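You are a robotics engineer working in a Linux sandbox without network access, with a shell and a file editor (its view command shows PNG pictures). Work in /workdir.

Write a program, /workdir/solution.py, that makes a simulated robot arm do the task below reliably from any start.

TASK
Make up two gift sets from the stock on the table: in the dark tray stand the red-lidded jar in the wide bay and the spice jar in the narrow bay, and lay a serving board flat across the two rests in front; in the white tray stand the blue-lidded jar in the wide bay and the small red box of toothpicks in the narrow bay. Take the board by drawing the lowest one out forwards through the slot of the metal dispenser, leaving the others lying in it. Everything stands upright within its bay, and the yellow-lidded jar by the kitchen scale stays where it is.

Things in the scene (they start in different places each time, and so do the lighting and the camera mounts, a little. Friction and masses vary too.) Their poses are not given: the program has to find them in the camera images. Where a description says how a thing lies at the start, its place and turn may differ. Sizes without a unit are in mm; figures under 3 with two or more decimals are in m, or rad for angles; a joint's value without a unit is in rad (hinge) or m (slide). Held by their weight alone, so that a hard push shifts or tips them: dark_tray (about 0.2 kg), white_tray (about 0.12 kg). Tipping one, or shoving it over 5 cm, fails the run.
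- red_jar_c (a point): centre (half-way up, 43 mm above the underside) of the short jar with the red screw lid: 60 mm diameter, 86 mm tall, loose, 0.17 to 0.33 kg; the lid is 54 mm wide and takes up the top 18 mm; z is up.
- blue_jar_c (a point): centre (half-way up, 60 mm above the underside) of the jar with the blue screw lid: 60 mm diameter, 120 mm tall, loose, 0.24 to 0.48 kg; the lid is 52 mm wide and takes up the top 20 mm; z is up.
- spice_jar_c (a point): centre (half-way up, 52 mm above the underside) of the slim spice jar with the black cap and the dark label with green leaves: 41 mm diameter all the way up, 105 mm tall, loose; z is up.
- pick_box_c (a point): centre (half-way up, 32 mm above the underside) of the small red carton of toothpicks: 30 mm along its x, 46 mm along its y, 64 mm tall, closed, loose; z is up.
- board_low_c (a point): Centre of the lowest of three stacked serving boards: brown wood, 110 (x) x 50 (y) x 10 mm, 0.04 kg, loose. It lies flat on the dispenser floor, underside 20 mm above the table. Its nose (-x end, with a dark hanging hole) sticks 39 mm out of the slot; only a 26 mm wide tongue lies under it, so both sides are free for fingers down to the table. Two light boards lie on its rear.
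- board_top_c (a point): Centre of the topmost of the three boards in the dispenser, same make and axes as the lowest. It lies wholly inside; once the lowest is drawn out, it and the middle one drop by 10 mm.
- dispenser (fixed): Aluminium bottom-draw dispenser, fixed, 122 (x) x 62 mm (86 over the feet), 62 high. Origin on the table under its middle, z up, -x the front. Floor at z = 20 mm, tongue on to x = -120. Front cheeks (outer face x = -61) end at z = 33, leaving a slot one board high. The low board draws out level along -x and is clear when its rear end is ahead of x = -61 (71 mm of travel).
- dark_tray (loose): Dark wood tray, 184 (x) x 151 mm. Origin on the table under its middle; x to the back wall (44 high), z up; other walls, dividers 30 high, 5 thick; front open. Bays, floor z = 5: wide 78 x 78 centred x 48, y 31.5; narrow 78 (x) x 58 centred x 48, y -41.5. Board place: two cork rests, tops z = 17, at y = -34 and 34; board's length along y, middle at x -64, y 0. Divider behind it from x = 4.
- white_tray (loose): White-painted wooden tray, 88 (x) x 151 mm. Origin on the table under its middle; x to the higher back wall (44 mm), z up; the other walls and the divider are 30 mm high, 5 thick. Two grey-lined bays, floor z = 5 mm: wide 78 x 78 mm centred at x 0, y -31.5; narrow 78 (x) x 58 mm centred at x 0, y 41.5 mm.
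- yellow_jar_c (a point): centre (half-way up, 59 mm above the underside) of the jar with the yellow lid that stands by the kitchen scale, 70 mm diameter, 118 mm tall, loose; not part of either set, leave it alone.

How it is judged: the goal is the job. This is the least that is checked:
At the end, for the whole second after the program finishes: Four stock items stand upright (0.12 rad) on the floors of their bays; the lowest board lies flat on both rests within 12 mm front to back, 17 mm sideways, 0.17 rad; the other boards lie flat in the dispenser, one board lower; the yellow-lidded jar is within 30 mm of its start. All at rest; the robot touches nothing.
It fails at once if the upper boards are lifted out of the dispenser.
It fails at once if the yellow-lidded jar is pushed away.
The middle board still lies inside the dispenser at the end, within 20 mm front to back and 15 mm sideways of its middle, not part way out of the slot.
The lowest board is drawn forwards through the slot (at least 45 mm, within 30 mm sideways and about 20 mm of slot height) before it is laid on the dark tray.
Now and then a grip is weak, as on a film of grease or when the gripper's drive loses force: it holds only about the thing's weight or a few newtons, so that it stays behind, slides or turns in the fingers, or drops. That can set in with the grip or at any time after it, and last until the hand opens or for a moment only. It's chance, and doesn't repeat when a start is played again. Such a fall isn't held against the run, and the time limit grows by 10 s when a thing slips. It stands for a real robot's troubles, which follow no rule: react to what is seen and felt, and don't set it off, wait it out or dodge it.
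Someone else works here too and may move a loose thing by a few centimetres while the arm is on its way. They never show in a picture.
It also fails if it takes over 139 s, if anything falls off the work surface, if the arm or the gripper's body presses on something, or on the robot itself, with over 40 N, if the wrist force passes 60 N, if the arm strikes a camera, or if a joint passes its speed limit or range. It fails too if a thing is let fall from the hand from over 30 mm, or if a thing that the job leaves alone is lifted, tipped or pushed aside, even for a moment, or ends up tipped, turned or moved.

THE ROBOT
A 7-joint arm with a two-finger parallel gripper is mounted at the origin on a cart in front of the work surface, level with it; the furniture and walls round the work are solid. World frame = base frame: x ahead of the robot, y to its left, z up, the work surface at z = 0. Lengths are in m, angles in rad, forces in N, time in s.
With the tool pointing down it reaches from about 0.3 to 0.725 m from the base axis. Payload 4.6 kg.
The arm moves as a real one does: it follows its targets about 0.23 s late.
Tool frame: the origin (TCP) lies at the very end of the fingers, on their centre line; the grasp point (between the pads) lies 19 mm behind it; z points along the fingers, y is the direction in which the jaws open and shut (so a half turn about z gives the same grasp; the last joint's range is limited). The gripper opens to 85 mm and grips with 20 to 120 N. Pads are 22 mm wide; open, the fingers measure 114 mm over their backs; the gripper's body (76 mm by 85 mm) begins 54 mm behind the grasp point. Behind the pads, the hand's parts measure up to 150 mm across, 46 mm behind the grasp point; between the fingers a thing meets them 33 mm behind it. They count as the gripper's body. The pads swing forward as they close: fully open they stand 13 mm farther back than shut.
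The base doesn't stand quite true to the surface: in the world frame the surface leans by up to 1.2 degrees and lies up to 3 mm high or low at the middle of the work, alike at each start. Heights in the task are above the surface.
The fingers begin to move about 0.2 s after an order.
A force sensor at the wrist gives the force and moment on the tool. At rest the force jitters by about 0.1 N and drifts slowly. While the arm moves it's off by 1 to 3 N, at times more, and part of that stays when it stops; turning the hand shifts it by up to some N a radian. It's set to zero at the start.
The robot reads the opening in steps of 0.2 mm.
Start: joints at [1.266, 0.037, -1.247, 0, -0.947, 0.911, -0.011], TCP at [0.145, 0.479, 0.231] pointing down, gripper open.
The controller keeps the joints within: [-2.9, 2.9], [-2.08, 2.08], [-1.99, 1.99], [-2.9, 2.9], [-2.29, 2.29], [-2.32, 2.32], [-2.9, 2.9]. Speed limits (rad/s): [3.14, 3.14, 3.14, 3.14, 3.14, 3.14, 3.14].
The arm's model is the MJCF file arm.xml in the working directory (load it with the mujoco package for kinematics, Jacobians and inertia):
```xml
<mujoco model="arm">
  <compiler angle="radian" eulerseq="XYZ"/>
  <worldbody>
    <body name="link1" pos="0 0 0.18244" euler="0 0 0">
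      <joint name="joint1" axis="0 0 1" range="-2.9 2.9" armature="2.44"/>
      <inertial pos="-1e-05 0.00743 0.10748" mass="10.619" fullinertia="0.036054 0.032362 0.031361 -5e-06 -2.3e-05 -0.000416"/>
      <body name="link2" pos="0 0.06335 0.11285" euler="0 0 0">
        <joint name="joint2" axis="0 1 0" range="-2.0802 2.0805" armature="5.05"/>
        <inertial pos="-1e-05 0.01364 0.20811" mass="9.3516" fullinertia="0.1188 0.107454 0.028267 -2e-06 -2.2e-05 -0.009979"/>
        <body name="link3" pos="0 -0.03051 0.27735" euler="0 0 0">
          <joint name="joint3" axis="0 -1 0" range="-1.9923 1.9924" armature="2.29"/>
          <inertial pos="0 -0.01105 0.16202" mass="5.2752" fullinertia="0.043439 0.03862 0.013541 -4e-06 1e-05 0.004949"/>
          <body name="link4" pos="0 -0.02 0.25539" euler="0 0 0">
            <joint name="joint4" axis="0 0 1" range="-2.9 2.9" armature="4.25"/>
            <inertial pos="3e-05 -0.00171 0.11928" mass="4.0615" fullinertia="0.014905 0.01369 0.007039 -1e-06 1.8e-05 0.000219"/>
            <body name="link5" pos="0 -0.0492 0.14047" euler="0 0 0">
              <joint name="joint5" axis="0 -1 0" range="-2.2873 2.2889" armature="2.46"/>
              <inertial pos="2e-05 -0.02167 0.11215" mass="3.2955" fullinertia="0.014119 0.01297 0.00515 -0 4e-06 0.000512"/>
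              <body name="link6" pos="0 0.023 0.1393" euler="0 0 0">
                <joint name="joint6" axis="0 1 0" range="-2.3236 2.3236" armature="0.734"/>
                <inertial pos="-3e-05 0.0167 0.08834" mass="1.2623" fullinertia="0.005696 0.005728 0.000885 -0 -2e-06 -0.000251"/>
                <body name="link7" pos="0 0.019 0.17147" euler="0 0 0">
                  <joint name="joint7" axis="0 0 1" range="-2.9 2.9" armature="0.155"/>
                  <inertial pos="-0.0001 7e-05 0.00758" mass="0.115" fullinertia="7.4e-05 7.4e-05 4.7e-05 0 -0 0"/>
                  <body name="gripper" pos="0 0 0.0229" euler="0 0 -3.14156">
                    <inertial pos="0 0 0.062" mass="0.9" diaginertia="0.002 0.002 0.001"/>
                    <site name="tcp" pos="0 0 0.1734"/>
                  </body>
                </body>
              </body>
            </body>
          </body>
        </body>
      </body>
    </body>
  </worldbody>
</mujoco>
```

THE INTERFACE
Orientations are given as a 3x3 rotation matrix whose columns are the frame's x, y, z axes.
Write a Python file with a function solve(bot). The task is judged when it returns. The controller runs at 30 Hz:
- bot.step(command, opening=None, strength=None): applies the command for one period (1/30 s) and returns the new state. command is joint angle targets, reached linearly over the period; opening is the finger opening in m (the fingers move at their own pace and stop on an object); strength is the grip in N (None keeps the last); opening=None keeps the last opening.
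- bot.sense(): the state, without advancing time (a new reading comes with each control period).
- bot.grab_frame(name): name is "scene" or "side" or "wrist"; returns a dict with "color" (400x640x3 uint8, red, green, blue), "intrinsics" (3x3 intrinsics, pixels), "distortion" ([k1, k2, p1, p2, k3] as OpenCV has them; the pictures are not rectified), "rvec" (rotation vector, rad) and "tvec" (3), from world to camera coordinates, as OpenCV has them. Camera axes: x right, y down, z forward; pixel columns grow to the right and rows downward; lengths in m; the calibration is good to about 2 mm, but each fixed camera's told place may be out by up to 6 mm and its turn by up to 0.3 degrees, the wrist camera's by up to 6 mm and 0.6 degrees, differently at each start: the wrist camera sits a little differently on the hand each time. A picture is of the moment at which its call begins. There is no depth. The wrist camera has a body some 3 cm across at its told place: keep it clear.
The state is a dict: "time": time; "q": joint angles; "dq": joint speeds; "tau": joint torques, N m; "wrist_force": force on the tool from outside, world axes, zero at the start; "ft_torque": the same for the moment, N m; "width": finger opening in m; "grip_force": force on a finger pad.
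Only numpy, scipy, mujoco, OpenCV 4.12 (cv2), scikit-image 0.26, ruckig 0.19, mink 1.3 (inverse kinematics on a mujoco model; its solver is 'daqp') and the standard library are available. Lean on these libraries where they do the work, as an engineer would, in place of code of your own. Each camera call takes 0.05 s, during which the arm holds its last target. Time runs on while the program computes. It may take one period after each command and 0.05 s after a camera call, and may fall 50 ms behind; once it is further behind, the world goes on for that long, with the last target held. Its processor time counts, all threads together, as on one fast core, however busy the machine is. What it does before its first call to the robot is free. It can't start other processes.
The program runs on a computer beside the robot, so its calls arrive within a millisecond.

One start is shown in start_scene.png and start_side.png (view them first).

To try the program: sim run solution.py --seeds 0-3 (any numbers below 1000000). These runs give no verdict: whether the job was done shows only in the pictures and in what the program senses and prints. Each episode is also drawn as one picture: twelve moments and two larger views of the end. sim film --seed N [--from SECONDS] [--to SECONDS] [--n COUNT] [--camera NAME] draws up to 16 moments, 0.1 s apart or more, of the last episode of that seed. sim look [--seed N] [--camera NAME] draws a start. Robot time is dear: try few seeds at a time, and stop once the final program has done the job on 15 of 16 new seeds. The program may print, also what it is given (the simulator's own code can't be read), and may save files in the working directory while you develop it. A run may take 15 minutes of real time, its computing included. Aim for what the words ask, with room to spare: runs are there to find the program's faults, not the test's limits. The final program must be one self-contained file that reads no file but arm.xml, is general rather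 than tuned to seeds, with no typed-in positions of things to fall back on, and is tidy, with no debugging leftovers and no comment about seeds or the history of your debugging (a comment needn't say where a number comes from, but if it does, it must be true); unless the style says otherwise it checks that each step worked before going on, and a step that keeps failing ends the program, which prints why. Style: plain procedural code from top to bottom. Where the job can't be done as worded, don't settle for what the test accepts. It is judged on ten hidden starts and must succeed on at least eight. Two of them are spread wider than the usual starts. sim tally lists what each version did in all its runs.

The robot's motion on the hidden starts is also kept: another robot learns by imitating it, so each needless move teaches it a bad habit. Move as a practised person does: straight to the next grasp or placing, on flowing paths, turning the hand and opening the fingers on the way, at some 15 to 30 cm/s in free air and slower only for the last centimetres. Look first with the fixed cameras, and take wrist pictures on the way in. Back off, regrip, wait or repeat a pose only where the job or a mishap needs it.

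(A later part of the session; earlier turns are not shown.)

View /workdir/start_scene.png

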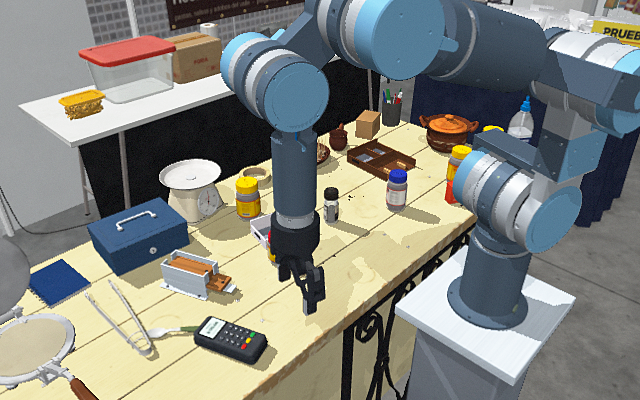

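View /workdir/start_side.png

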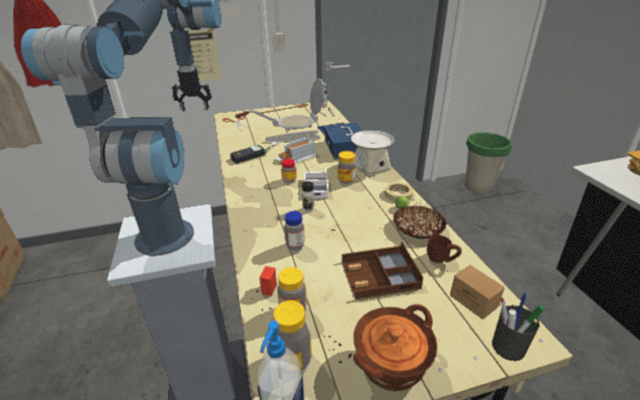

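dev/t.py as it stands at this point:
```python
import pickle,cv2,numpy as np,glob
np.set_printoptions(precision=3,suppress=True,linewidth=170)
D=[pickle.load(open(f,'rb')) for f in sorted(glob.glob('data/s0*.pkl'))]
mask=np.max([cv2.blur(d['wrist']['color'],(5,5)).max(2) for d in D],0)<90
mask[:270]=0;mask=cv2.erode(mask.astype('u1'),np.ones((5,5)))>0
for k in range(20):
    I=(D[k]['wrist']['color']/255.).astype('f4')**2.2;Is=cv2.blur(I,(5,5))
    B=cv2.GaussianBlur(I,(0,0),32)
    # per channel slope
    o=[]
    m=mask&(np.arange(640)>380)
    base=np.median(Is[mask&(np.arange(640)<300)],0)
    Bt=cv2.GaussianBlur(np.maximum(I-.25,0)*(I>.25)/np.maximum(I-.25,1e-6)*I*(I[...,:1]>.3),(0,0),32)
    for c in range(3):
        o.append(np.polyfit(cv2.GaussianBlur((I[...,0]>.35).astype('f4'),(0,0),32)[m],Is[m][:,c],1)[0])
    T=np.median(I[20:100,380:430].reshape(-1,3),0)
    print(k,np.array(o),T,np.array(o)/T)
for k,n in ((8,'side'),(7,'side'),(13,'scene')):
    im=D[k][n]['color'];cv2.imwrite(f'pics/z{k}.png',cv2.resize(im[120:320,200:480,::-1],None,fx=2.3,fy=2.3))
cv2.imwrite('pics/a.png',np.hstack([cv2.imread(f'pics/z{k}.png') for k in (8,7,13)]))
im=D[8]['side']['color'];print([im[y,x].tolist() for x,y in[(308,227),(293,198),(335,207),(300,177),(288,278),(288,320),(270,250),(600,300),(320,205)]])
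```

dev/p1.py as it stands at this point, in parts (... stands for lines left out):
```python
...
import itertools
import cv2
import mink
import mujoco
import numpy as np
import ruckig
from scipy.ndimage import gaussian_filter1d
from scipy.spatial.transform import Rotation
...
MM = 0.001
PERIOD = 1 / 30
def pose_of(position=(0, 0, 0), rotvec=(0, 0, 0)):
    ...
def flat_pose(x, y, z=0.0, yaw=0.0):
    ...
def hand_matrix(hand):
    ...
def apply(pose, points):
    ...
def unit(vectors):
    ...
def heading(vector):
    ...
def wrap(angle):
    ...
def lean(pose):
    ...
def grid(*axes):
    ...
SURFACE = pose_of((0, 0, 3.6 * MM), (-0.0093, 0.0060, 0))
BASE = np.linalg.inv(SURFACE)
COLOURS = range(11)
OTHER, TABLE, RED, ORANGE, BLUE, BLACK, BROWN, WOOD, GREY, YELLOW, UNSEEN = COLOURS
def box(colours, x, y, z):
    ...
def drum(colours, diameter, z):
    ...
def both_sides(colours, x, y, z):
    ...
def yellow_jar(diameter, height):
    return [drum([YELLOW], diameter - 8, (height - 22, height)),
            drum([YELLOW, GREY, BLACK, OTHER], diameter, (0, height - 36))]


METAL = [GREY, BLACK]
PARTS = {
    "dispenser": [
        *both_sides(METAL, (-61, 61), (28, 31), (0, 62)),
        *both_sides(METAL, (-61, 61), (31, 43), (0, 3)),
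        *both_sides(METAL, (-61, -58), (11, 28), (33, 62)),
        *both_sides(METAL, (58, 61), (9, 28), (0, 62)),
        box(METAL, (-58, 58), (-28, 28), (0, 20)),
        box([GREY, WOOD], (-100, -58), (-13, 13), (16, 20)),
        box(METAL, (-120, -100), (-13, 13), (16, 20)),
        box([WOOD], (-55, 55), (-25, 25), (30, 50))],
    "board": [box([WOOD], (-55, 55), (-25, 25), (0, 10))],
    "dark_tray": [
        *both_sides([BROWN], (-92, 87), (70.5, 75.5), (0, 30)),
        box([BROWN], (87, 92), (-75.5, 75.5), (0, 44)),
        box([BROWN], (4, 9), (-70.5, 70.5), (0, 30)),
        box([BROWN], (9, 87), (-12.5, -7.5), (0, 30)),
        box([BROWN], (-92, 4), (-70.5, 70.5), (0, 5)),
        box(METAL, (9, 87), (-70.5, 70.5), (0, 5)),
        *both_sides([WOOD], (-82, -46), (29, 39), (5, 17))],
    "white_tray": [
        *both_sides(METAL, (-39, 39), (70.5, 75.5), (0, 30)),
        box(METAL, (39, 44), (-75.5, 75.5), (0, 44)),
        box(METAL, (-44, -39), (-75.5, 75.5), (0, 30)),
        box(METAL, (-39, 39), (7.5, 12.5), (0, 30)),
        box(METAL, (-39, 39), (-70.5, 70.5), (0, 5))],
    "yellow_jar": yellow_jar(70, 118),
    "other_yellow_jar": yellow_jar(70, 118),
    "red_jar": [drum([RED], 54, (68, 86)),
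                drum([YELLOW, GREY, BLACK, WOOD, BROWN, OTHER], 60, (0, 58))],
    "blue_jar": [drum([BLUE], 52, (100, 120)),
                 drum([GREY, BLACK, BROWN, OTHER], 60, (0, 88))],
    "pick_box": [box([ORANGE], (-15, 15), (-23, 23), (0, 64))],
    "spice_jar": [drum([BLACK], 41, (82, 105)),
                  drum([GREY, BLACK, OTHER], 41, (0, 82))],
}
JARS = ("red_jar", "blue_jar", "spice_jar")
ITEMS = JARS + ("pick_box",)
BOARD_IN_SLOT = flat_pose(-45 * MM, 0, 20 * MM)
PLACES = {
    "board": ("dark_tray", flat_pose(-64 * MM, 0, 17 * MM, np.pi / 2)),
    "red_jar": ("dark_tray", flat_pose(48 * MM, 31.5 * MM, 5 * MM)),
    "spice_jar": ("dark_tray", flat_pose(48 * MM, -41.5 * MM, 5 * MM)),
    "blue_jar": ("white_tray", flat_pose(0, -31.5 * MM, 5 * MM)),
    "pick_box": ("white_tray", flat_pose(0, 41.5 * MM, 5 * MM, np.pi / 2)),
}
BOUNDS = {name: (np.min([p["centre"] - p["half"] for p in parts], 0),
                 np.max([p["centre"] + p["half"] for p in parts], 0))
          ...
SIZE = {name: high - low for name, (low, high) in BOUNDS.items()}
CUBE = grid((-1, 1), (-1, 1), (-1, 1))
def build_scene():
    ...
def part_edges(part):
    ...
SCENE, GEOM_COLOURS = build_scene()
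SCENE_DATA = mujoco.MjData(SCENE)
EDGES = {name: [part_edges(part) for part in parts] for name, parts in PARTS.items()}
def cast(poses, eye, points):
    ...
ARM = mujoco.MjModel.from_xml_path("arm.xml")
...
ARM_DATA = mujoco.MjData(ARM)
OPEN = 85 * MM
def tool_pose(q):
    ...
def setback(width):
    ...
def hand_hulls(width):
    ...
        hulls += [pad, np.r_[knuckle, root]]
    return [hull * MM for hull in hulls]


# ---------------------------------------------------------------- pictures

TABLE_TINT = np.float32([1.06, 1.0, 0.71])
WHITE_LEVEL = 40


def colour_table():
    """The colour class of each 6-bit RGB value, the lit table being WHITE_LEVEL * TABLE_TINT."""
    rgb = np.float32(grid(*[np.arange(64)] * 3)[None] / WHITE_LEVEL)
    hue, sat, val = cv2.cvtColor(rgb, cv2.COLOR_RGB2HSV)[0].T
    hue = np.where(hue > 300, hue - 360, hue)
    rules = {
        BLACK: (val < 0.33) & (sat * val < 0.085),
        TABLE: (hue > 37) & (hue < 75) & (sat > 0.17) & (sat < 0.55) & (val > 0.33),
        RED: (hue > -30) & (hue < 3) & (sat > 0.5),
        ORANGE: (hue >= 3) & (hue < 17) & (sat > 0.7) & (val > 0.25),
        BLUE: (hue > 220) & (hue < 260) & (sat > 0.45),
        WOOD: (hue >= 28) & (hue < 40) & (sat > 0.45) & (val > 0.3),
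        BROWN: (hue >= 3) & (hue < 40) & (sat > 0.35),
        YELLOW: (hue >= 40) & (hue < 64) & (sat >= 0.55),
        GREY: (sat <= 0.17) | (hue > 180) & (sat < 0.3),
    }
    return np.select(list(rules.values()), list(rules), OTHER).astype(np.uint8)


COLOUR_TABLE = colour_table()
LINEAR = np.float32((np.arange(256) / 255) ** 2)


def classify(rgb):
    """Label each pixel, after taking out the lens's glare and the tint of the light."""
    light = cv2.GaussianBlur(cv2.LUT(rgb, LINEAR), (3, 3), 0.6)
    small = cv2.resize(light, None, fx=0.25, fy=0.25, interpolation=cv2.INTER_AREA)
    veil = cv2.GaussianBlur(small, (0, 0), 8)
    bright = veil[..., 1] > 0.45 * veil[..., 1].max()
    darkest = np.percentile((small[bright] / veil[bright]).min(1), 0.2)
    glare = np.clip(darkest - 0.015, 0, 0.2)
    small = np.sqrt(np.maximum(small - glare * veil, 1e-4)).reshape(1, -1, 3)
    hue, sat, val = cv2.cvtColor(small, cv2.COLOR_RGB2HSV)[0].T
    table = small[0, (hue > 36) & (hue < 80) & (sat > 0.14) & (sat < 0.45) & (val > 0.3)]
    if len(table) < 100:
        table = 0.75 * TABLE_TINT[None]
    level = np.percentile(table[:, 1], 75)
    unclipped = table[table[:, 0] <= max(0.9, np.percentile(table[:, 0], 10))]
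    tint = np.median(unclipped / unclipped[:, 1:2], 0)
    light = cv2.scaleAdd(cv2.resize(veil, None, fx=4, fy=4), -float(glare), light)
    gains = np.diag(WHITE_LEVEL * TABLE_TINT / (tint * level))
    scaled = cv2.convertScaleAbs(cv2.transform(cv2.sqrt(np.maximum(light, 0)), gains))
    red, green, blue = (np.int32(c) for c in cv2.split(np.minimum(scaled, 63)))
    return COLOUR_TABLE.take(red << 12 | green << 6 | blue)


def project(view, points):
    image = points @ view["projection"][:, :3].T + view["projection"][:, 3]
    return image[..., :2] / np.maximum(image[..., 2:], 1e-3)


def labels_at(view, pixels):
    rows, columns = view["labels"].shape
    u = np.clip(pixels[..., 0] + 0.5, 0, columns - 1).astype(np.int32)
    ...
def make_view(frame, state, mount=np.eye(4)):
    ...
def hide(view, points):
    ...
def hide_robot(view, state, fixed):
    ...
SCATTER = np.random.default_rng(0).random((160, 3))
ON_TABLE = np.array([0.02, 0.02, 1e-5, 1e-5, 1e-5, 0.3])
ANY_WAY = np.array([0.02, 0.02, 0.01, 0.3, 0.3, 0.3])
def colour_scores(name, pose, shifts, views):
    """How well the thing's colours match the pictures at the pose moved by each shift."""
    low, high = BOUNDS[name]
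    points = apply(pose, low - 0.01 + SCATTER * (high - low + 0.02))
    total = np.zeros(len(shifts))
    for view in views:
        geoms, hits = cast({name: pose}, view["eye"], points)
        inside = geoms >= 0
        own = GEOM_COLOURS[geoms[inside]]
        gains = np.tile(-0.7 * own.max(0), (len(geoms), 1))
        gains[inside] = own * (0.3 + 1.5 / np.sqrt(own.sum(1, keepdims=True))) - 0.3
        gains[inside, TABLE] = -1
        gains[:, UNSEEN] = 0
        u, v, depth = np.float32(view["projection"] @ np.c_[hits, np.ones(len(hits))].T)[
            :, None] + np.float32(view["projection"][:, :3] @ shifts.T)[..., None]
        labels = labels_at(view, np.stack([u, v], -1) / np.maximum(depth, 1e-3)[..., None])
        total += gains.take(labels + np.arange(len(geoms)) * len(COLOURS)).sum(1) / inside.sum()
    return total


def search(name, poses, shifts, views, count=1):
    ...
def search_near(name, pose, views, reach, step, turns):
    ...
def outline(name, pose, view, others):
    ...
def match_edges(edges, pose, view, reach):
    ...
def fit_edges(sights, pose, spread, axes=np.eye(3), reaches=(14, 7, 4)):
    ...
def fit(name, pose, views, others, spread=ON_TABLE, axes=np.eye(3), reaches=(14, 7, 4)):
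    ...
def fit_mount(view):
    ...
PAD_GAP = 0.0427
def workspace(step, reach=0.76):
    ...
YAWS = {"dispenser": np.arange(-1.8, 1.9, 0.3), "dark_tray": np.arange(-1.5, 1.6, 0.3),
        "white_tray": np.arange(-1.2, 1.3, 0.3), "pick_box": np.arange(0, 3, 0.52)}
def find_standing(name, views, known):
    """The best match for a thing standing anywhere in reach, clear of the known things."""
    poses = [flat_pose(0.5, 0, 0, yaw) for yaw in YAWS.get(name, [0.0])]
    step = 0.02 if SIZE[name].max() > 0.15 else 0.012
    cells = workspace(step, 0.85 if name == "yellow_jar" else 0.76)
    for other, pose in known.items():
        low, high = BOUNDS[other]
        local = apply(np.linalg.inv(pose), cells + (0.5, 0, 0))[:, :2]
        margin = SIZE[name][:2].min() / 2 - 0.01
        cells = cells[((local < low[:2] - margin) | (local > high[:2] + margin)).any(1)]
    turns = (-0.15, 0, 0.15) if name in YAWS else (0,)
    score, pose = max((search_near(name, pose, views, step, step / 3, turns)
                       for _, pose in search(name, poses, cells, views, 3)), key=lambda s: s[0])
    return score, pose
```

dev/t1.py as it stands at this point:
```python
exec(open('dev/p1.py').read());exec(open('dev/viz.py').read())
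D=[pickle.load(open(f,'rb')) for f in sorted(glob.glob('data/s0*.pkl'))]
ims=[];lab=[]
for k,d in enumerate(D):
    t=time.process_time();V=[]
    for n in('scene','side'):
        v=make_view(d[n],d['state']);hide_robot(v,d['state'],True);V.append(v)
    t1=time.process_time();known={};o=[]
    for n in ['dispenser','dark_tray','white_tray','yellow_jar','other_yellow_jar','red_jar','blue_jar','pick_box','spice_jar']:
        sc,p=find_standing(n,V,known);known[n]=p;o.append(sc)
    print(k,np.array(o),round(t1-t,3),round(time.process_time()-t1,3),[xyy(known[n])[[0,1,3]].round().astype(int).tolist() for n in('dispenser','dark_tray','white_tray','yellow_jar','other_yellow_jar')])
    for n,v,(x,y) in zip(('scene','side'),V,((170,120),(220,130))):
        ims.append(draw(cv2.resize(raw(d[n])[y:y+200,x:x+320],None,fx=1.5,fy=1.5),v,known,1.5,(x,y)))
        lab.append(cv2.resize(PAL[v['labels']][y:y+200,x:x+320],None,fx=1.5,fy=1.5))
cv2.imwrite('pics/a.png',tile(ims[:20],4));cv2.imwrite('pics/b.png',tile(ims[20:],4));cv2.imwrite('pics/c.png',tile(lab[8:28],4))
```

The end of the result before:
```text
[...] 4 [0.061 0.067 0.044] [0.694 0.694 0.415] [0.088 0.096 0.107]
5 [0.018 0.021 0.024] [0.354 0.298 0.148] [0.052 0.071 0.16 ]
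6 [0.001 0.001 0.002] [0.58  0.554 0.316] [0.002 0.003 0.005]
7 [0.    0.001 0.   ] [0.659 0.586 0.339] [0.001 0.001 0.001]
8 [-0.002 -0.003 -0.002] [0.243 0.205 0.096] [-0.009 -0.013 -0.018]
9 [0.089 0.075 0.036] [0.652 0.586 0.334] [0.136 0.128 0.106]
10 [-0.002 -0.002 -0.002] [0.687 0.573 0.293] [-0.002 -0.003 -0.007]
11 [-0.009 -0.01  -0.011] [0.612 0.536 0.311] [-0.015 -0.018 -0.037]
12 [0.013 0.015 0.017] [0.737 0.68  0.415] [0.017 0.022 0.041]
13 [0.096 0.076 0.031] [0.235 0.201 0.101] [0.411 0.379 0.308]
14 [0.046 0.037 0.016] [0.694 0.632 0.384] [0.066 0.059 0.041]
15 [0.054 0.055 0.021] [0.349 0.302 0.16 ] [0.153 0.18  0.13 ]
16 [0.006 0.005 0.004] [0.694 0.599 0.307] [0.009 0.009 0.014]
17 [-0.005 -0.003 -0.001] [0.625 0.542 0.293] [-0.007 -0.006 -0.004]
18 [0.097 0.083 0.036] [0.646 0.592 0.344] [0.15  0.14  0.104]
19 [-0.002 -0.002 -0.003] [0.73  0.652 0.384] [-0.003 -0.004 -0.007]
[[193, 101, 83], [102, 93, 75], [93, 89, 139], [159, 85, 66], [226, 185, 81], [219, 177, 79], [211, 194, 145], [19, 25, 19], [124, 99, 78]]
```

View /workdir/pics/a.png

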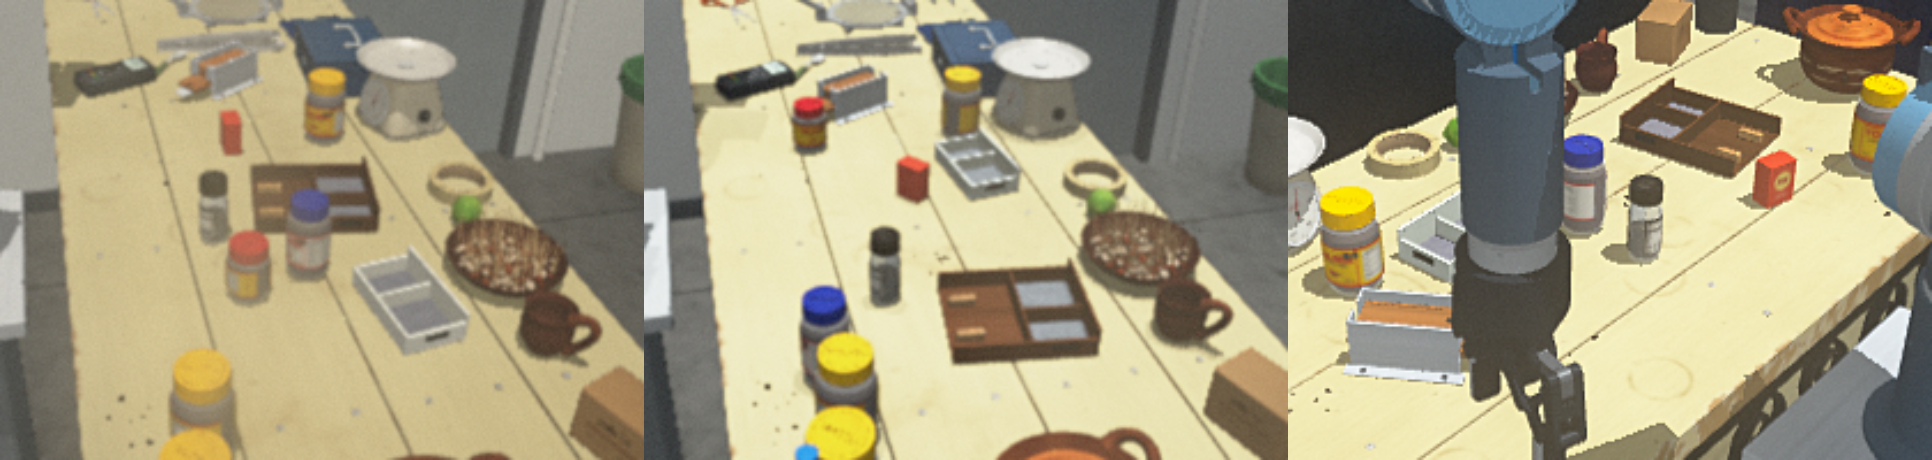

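```bash
cd /workdir; cat > dev/t.py <<'E'
import pickle,cv2,numpy as np,glob
np.set_printoptions(precision=2,suppress=True,linewidth=170)
D=[pickle.load(open(f,'rb')) for f in sorted(glob.glob('data/s0*.pkl'))]
# scatter of darkest channel ratio against veil
ims=[]
for k,n in ((8,'side'),(7,'side'),(11,'side'),(2,'side'),(13,'scene'),(8,'scene'),(7,'scene'),(2,'scene'),(1,'wrist'),(13,'wrist'),(15,'wrist'),(2,'wrist')):
    I=(D[k][n]['color']/255.).astype('f4')**2.2
    s=cv2.resize(I,None,fx=.25,fy=.25,interpolation=cv2.INTER_AREA)
    lev=np.percentile(s[...,1],92)
    for mode in (0,1):
        H=s if mode==0 else s*np.clip((s[...,1:2]/lev-.5)*2,0,1)
        B=cv2.GaussianBlur(H,(0,0),8)
        im=np.zeros((200,300,3),'u1')
        for c in range(3):
            T=np.percentile(s[...,c][s[...,1]>.9*lev],50)
            x=(B[...,c]/T*280).astype(int).clip(0,299);y=(s[...,c]/T*500).astype(int);m=y<200
            im[199-y[m],x[m],2-c]=255
        cv2.putText(im,f'{k}{n}{mode}',(5,15),0,.5,(255,255,255));im[:,0]=128;im[-1]=128;ims.append(im)
cv2.imwrite('pics/a.png',np.vstack([np.hstack(ims[i:i+4]) for i in range(0,24,4)]))
E
python dev/t.py
```

View /workdir/pics/a.png

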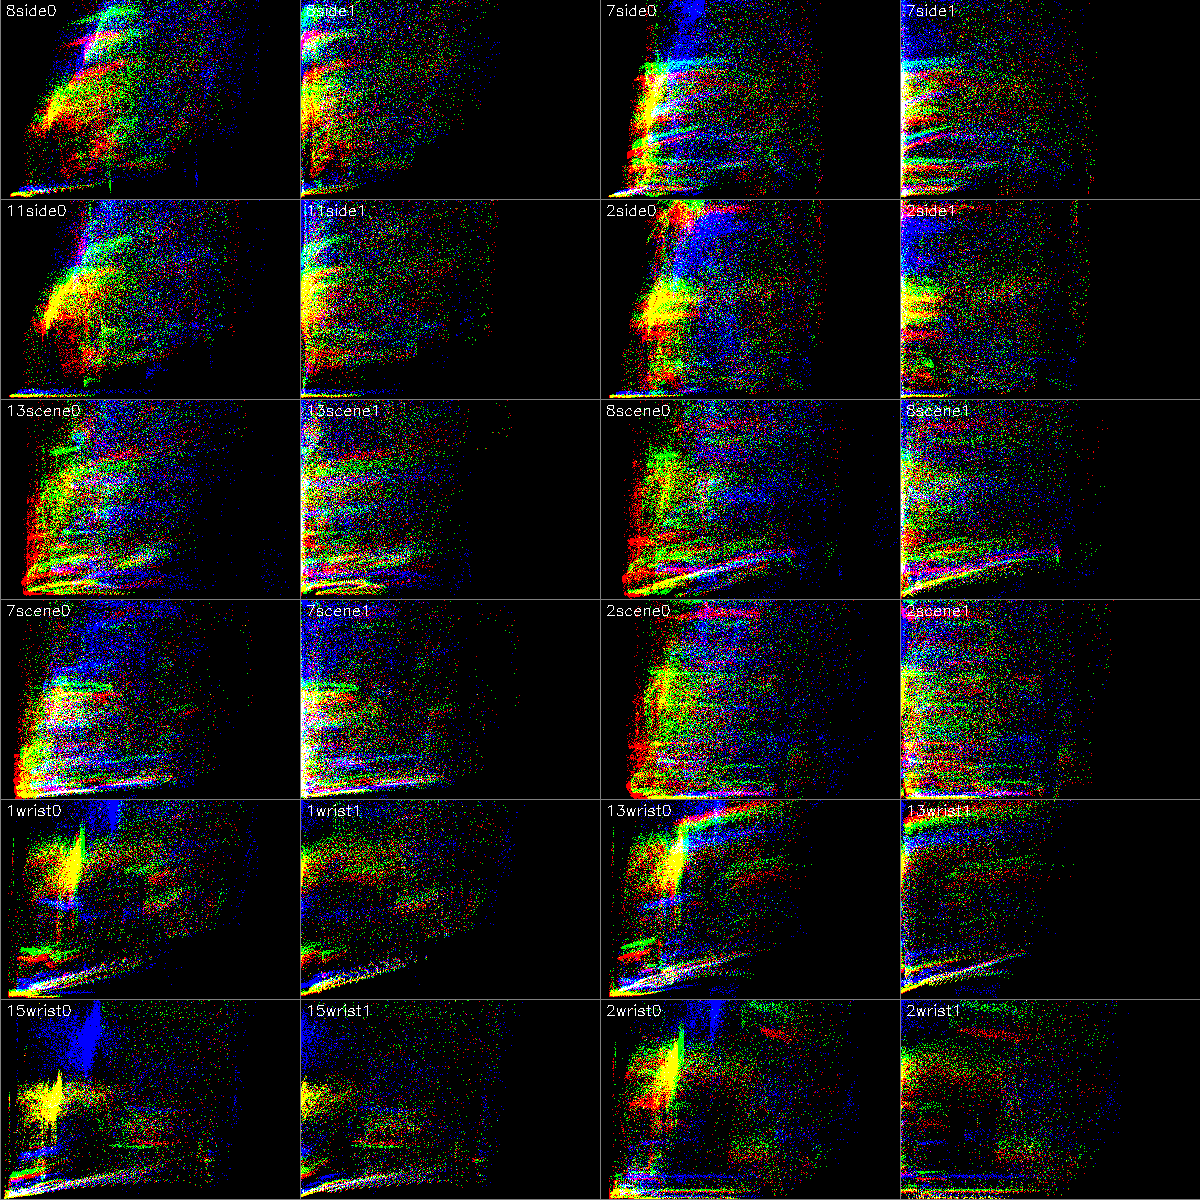

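```bash
cd /workdir; python - <<'E'
s=open('dev/p1.py').read()
a=s.index("def classify");b=s.index("def project")
s=s[:a]+'''def classify(rgb):
    """Label each pixel, after taking out the lens's glare and the tint of the light."""
    light = cv2.GaussianBlur(cv2.LUT(rgb, LINEAR), (3, 3), 0.5)
    small = cv2.resize(light, None, fx=0.25, fy=0.25, interpolation=cv2.INTER_AREA)
    level = np.percentile(small[..., 1], 92)
    veil = cv2.GaussianBlur(small * np.clip(2 * small[..., 1:2] / level - 1, 0, 1), (0, 0), 8)
    veiled = veil[..., 1] > 0.35 * veil[..., 1].max()
    darkness = (small[veiled] - 0.006 * level) / veil[veiled]
    glare = float(np.clip(np.percentile(darkness.min(1), 0.5) - 0.01, 0, 0.25))
    clear = np.maximum(small - glare * veil, 1e-6).reshape(1, -1, 3) ** (1 / GAMMA)
    hue, sat, val = cv2.cvtColor(clear, cv2.COLOR_RGB2HSV)[0].T
    is_table = (hue > 36) & (hue < 80) & (sat > 0.14) & (sat < 0.45) & (val > 0.3)
    table = clear[0, is_table]
    white = 0.75 * TABLE_TINT
    if len(table) > 100:
        red = small[..., 0].ravel()[is_table]
        unclipped = table[red <= max(0.9, np.percentile(red, 10))]
        white = np.median(unclipped / unclipped[:, 1:2], 0) * np.percentile(table[:, 1], 75)
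    light = cv2.scaleAdd(cv2.resize(veil, None, fx=4, fy=4), -glare, light)
    gains = np.diag(WHITE_LEVEL * (TABLE_TINT / white) ** (GAMMA / 2))
    scaled = cv2.convertScaleAbs(cv2.transform(cv2.sqrt(np.maximum(light, 0)), gains))
    red, green, blue = (np.int32(c) for c in cv2.split(np.minimum(scaled, 63)))
    return COLOUR_TABLE.take(red << 12 | green << 6 | blue)


'''+s[b:]
s=s.replace("WHITE_LEVEL = 40\n","WHITE_LEVEL = 44\nGAMMA = 2.2\n").replace("(np.arange(256) / 255) ** 2)","(np.arange(256) / 255) ** GAMMA)")
s=s.replace("[None] / WHITE_LEVEL)","[None] / WHITE_LEVEL) ** (2 / GAMMA)")
s=s.replace('''        gains = np.tile(-0.7 * own.max(0), (len(geoms), 1))
        gains[inside] = own * (0.3 + 1.5 / np.sqrt(own.sum(1, keepdims=True))) - 0.3
        gains[inside, TABLE] = -1
''','''        gains = np.tile(-GEOM_COLOURS[SCENE.body(name).geomadr[0]], (len(geoms), 1))
        gains[inside] = own * (0.3 + 2 / own.sum(1, keepdims=True)) - 0.3
        gains[inside, TABLE] = -0.7
''')
a=s.index('"white_tray": [');b=s.index('"yellow_jar": yellow')
s=s[:a]+s[a:b].replace("METAL","[GREY]")+s[b:]
a=s.index('"dispenser": [');b=s.index('"board": [')
s=s[:a]+s[a:b].replace("METAL","[GREY]")+s[b:]
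s=s.replace("box(METAL, (9, 87)","box([GREY], (9, 87)")
s=s.replace('''    "other_yellow_jar": yellow_jar(70, 118),
''','''    "yellow_jar_2": yellow_jar(70, 118),
    "yellow_jar_3": yellow_jar(70, 118),
''').replace('name == "yellow_jar"','name.startswith("yellow")')
s+='''

def explain(name, pose, view):
    """Mark the pixels that this thing accounts for as unseen, so that no other claims them."""
    for part in PARTS[name]:
        corners = project(view, apply(pose, part["centre"] + CUBE * (part["half"] + 0.003)))
        (u, v), (right, bottom) = np.int32(np.clip([corners.min(0), corners.max(0)], 0, 640))
        patch = view["labels"][v:bottom + 1, u:right + 1]
        if patch.size:
            inside = np.zeros_like(patch)
            cv2.fillConvexPoly(inside, cv2.convexHull(np.int32(np.clip(corners, -5000, 5000) - (u, v))), 1)
            patch[(inside > 0) & np.isin(patch, part["colours"])] = UNSEEN
'''
open('dev/p1.py','w').write(s)
s=open('dev/t1.py').read()
s=s.replace("['dispenser','dark_tray','white_tray','yellow_jar','other_yellow_jar','red_jar','blue_jar','pick_box','spice_jar']","['blue_jar','red_jar','pick_box','yellow_jar','yellow_jar_2','yellow_jar_3','dark_tray','dispenser','white_tray','spice_jar']")
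s=s.replace("o.append(sc)","o.append(sc);[explain(n,p,v) for v in V]").replace(",'yellow_jar','other_yellow_jar')",",'yellow_jar','yellow_jar_2','yellow_jar_3')")
s=s.replace("V.append(v)","V.append(v);v['l0']=v['labels'].copy()").replace("PAL[v['labels']]","PAL[v['l0']]")
open('dev/t1.py','w').write(s)
E
python dev/t1.py
```

View /workdir/pics/a.png

View /workdir/pics/c.png

```text
0 [0.619 1.325 2.631 1.304 1.286 0.476 1.471 2.342 3.651 0.531] 0.024 0.317 [[567, 300, 43], [520, -560, -94], [600, -293, 0], [328, -428, 0], [664, 192, 0], [732, 444, 0]]
1 [0.399 0.598 2.562 1.424 1.137 0.835 2.633 1.902 1.932 1.182] 0.017 0.302 [[480, 400, 34], [567, -327, 9], [667, -33, -9], [336, -412, 0], [692, 184, 0], [312, -532, 0]]
2 [0.489 1.39  2.72  1.346 1.099 0.584 1.602 2.658 3.377 0.743] 0.021 0.328 [[480, 360, 34], [527, -560, -86], [507, -307, -26], [336, -404, 0], [696, 200, 0], [312, -520, 0]]
3 [1.047 0.584 1.567 1.209 0.926 0.8   3.345 2.159 1.742 0.973] 0.021 0.293 [[627, 233, 26], [613, -367, 0], [653, -53, -17], [316, -516, 0], [336, -412, 0], [660, 128, 0]]
4 [0.842 1.221 1.417 1.23  1.164 0.775 1.802 2.607 2.961 0.468] 0.017 0.295 [[547, 340, 34], [640, 87, -9], [587, -367, -9], [332, -412, 0], [636, 240, 0], [304, -528, 0]]
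5 [0.961 0.553 1.557 1.3   1.016 0.947 2.309 2.167 0.951 0.795] 0.017 0.298 [[573, 413, 26], [553, -140, -9], [580, 127, -43], [304, -512, 0], [332, -404, 0], [716, 160, 0]]
6 [0.601 0.655 2.908 1.223 1.142 0.823 1.466 2.951 2.496 0.285] 0.017 0.295 [[587, 320, 26], [533, -560, -94], [540, -373, -17], [736, 80, 0], [312, -504, 0], [340, -400, 0]]
7 [0.438 0.484 0.373 1.111 0.891 0.385 2.446 2.104 0.527 0.027] 0.018 0.31 [[493, 380, 26], [580, -273, -9], [220, -360, 26], [328, -412, 0], [660, 236, 0], [308, -524, 0]]
8 [0.395 0.094 0.068 1.054 0.829 0.525 1.505 1.461 1.291 0.16 ] 0.018 0.303 [[640, -247, -34], [527, -560, -94], [333, 513, -60], [664, 224, 0], [312, -480, 0], [332, -408, 0]]
9 [0.386 1.29  2.937 1.273 1.182 1.022 3.194 1.13  0.891 0.114] 0.018 0.298 [[633, 120, -26], [593, -320, 9], [327, 513, -69], [304, -508, 0], [632, 252, 0], [332, -404, 0]]
10 [0.914 0.648 2.734 1.296 1.102 0.978 1.532 2.158 1.539 0.137] 0.02 0.304 [[487, 367, 26], [600, 33, 9], [593, -327, 0], [312, -520, 0], [336, -416, 0], [692, 164, 0]]
11 [1.288 1.346 1.165 1.24  1.171 0.863 1.612 2.72  3.753 0.566] 0.016 0.291 [[467, 433, 43], [647, 87, -17], [640, -313, -9], [316, -508, 0], [616, 280, 0], [336, -416, 0]]
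12 [0.268 0.52  1.289 1.101 0.995 0.458 1.653 2.409 1.315 0.28 ] 0.016 0.317 [[573, 293, 26], [553, -200, -9], [560, 67, -17], [676, 192, 0], [328, -420, 0], [724, 444, 0]]
13 [0.532 0.576 1.938 1.324 1.067 0.821 1.708 1.969 1.751 0.106] 0.017 0.3 [[507, 287, 34], [553, -327, 9], [620, 93, -9], [332, -412, 0], [652, 252, 0], [304, -532, 0]]
14 [0.849 0.505 2.21  1.198 1.07  0.786 2.824 2.545 1.602 0.778] 0.018 0.327 [[487, 440, 26], [540, -260, -9], [547, 13, -26], [656, 180, 0], [308, -516, 0], [332, -420, 0]]
15 [1.235 0.668 2.621 1.216 1.17  0.942 1.523 2.488 3.636 0.551] 0.015 0.33 [[513, 473, 34], [513, -560, -94], [607, -280, -9], [308, -508, 0], [656, 220, 0], [332, -408, 0]]
16 [0.524 1.207 2.241 1.265 1.144 1.103 1.622 2.629 3.626 0.186] 0.017 0.303 [[580, 420, 26], [653, 67, 0], [573, -373, 9], [308, -520, 0], [332, -404, 0], [680, 220, 0]]
17 [0.617 1.114 2.642 1.141 1.094 0.561 2.307 1.164 1.158 0.522] 0.018 0.302 [[660, 67, -26], [513, -307, -9], [220, -347, 60], [308, -500, 0], [576, 336, 0], [332, -400, 0]]
18 [0.535 1.335 2.542 1.367 1.194 0.654 2.789 1.207 1.414 1.103] 0.018 0.3 [[667, -53, -43], [567, -320, 0], [473, 247, -26], [336, -412, 0], [684, 200, 0], [308, -524, 0]]
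19 [0.501 1.4   2.853 1.272 1.232 0.742 3.092 2.678 1.729 0.6  ] 0.02 0.308 [[480, 413, 34], [607, -327, -17], [607, 100, -26], [336, -412, 0], [644, 244, 0], [308, -528, 0]]
```

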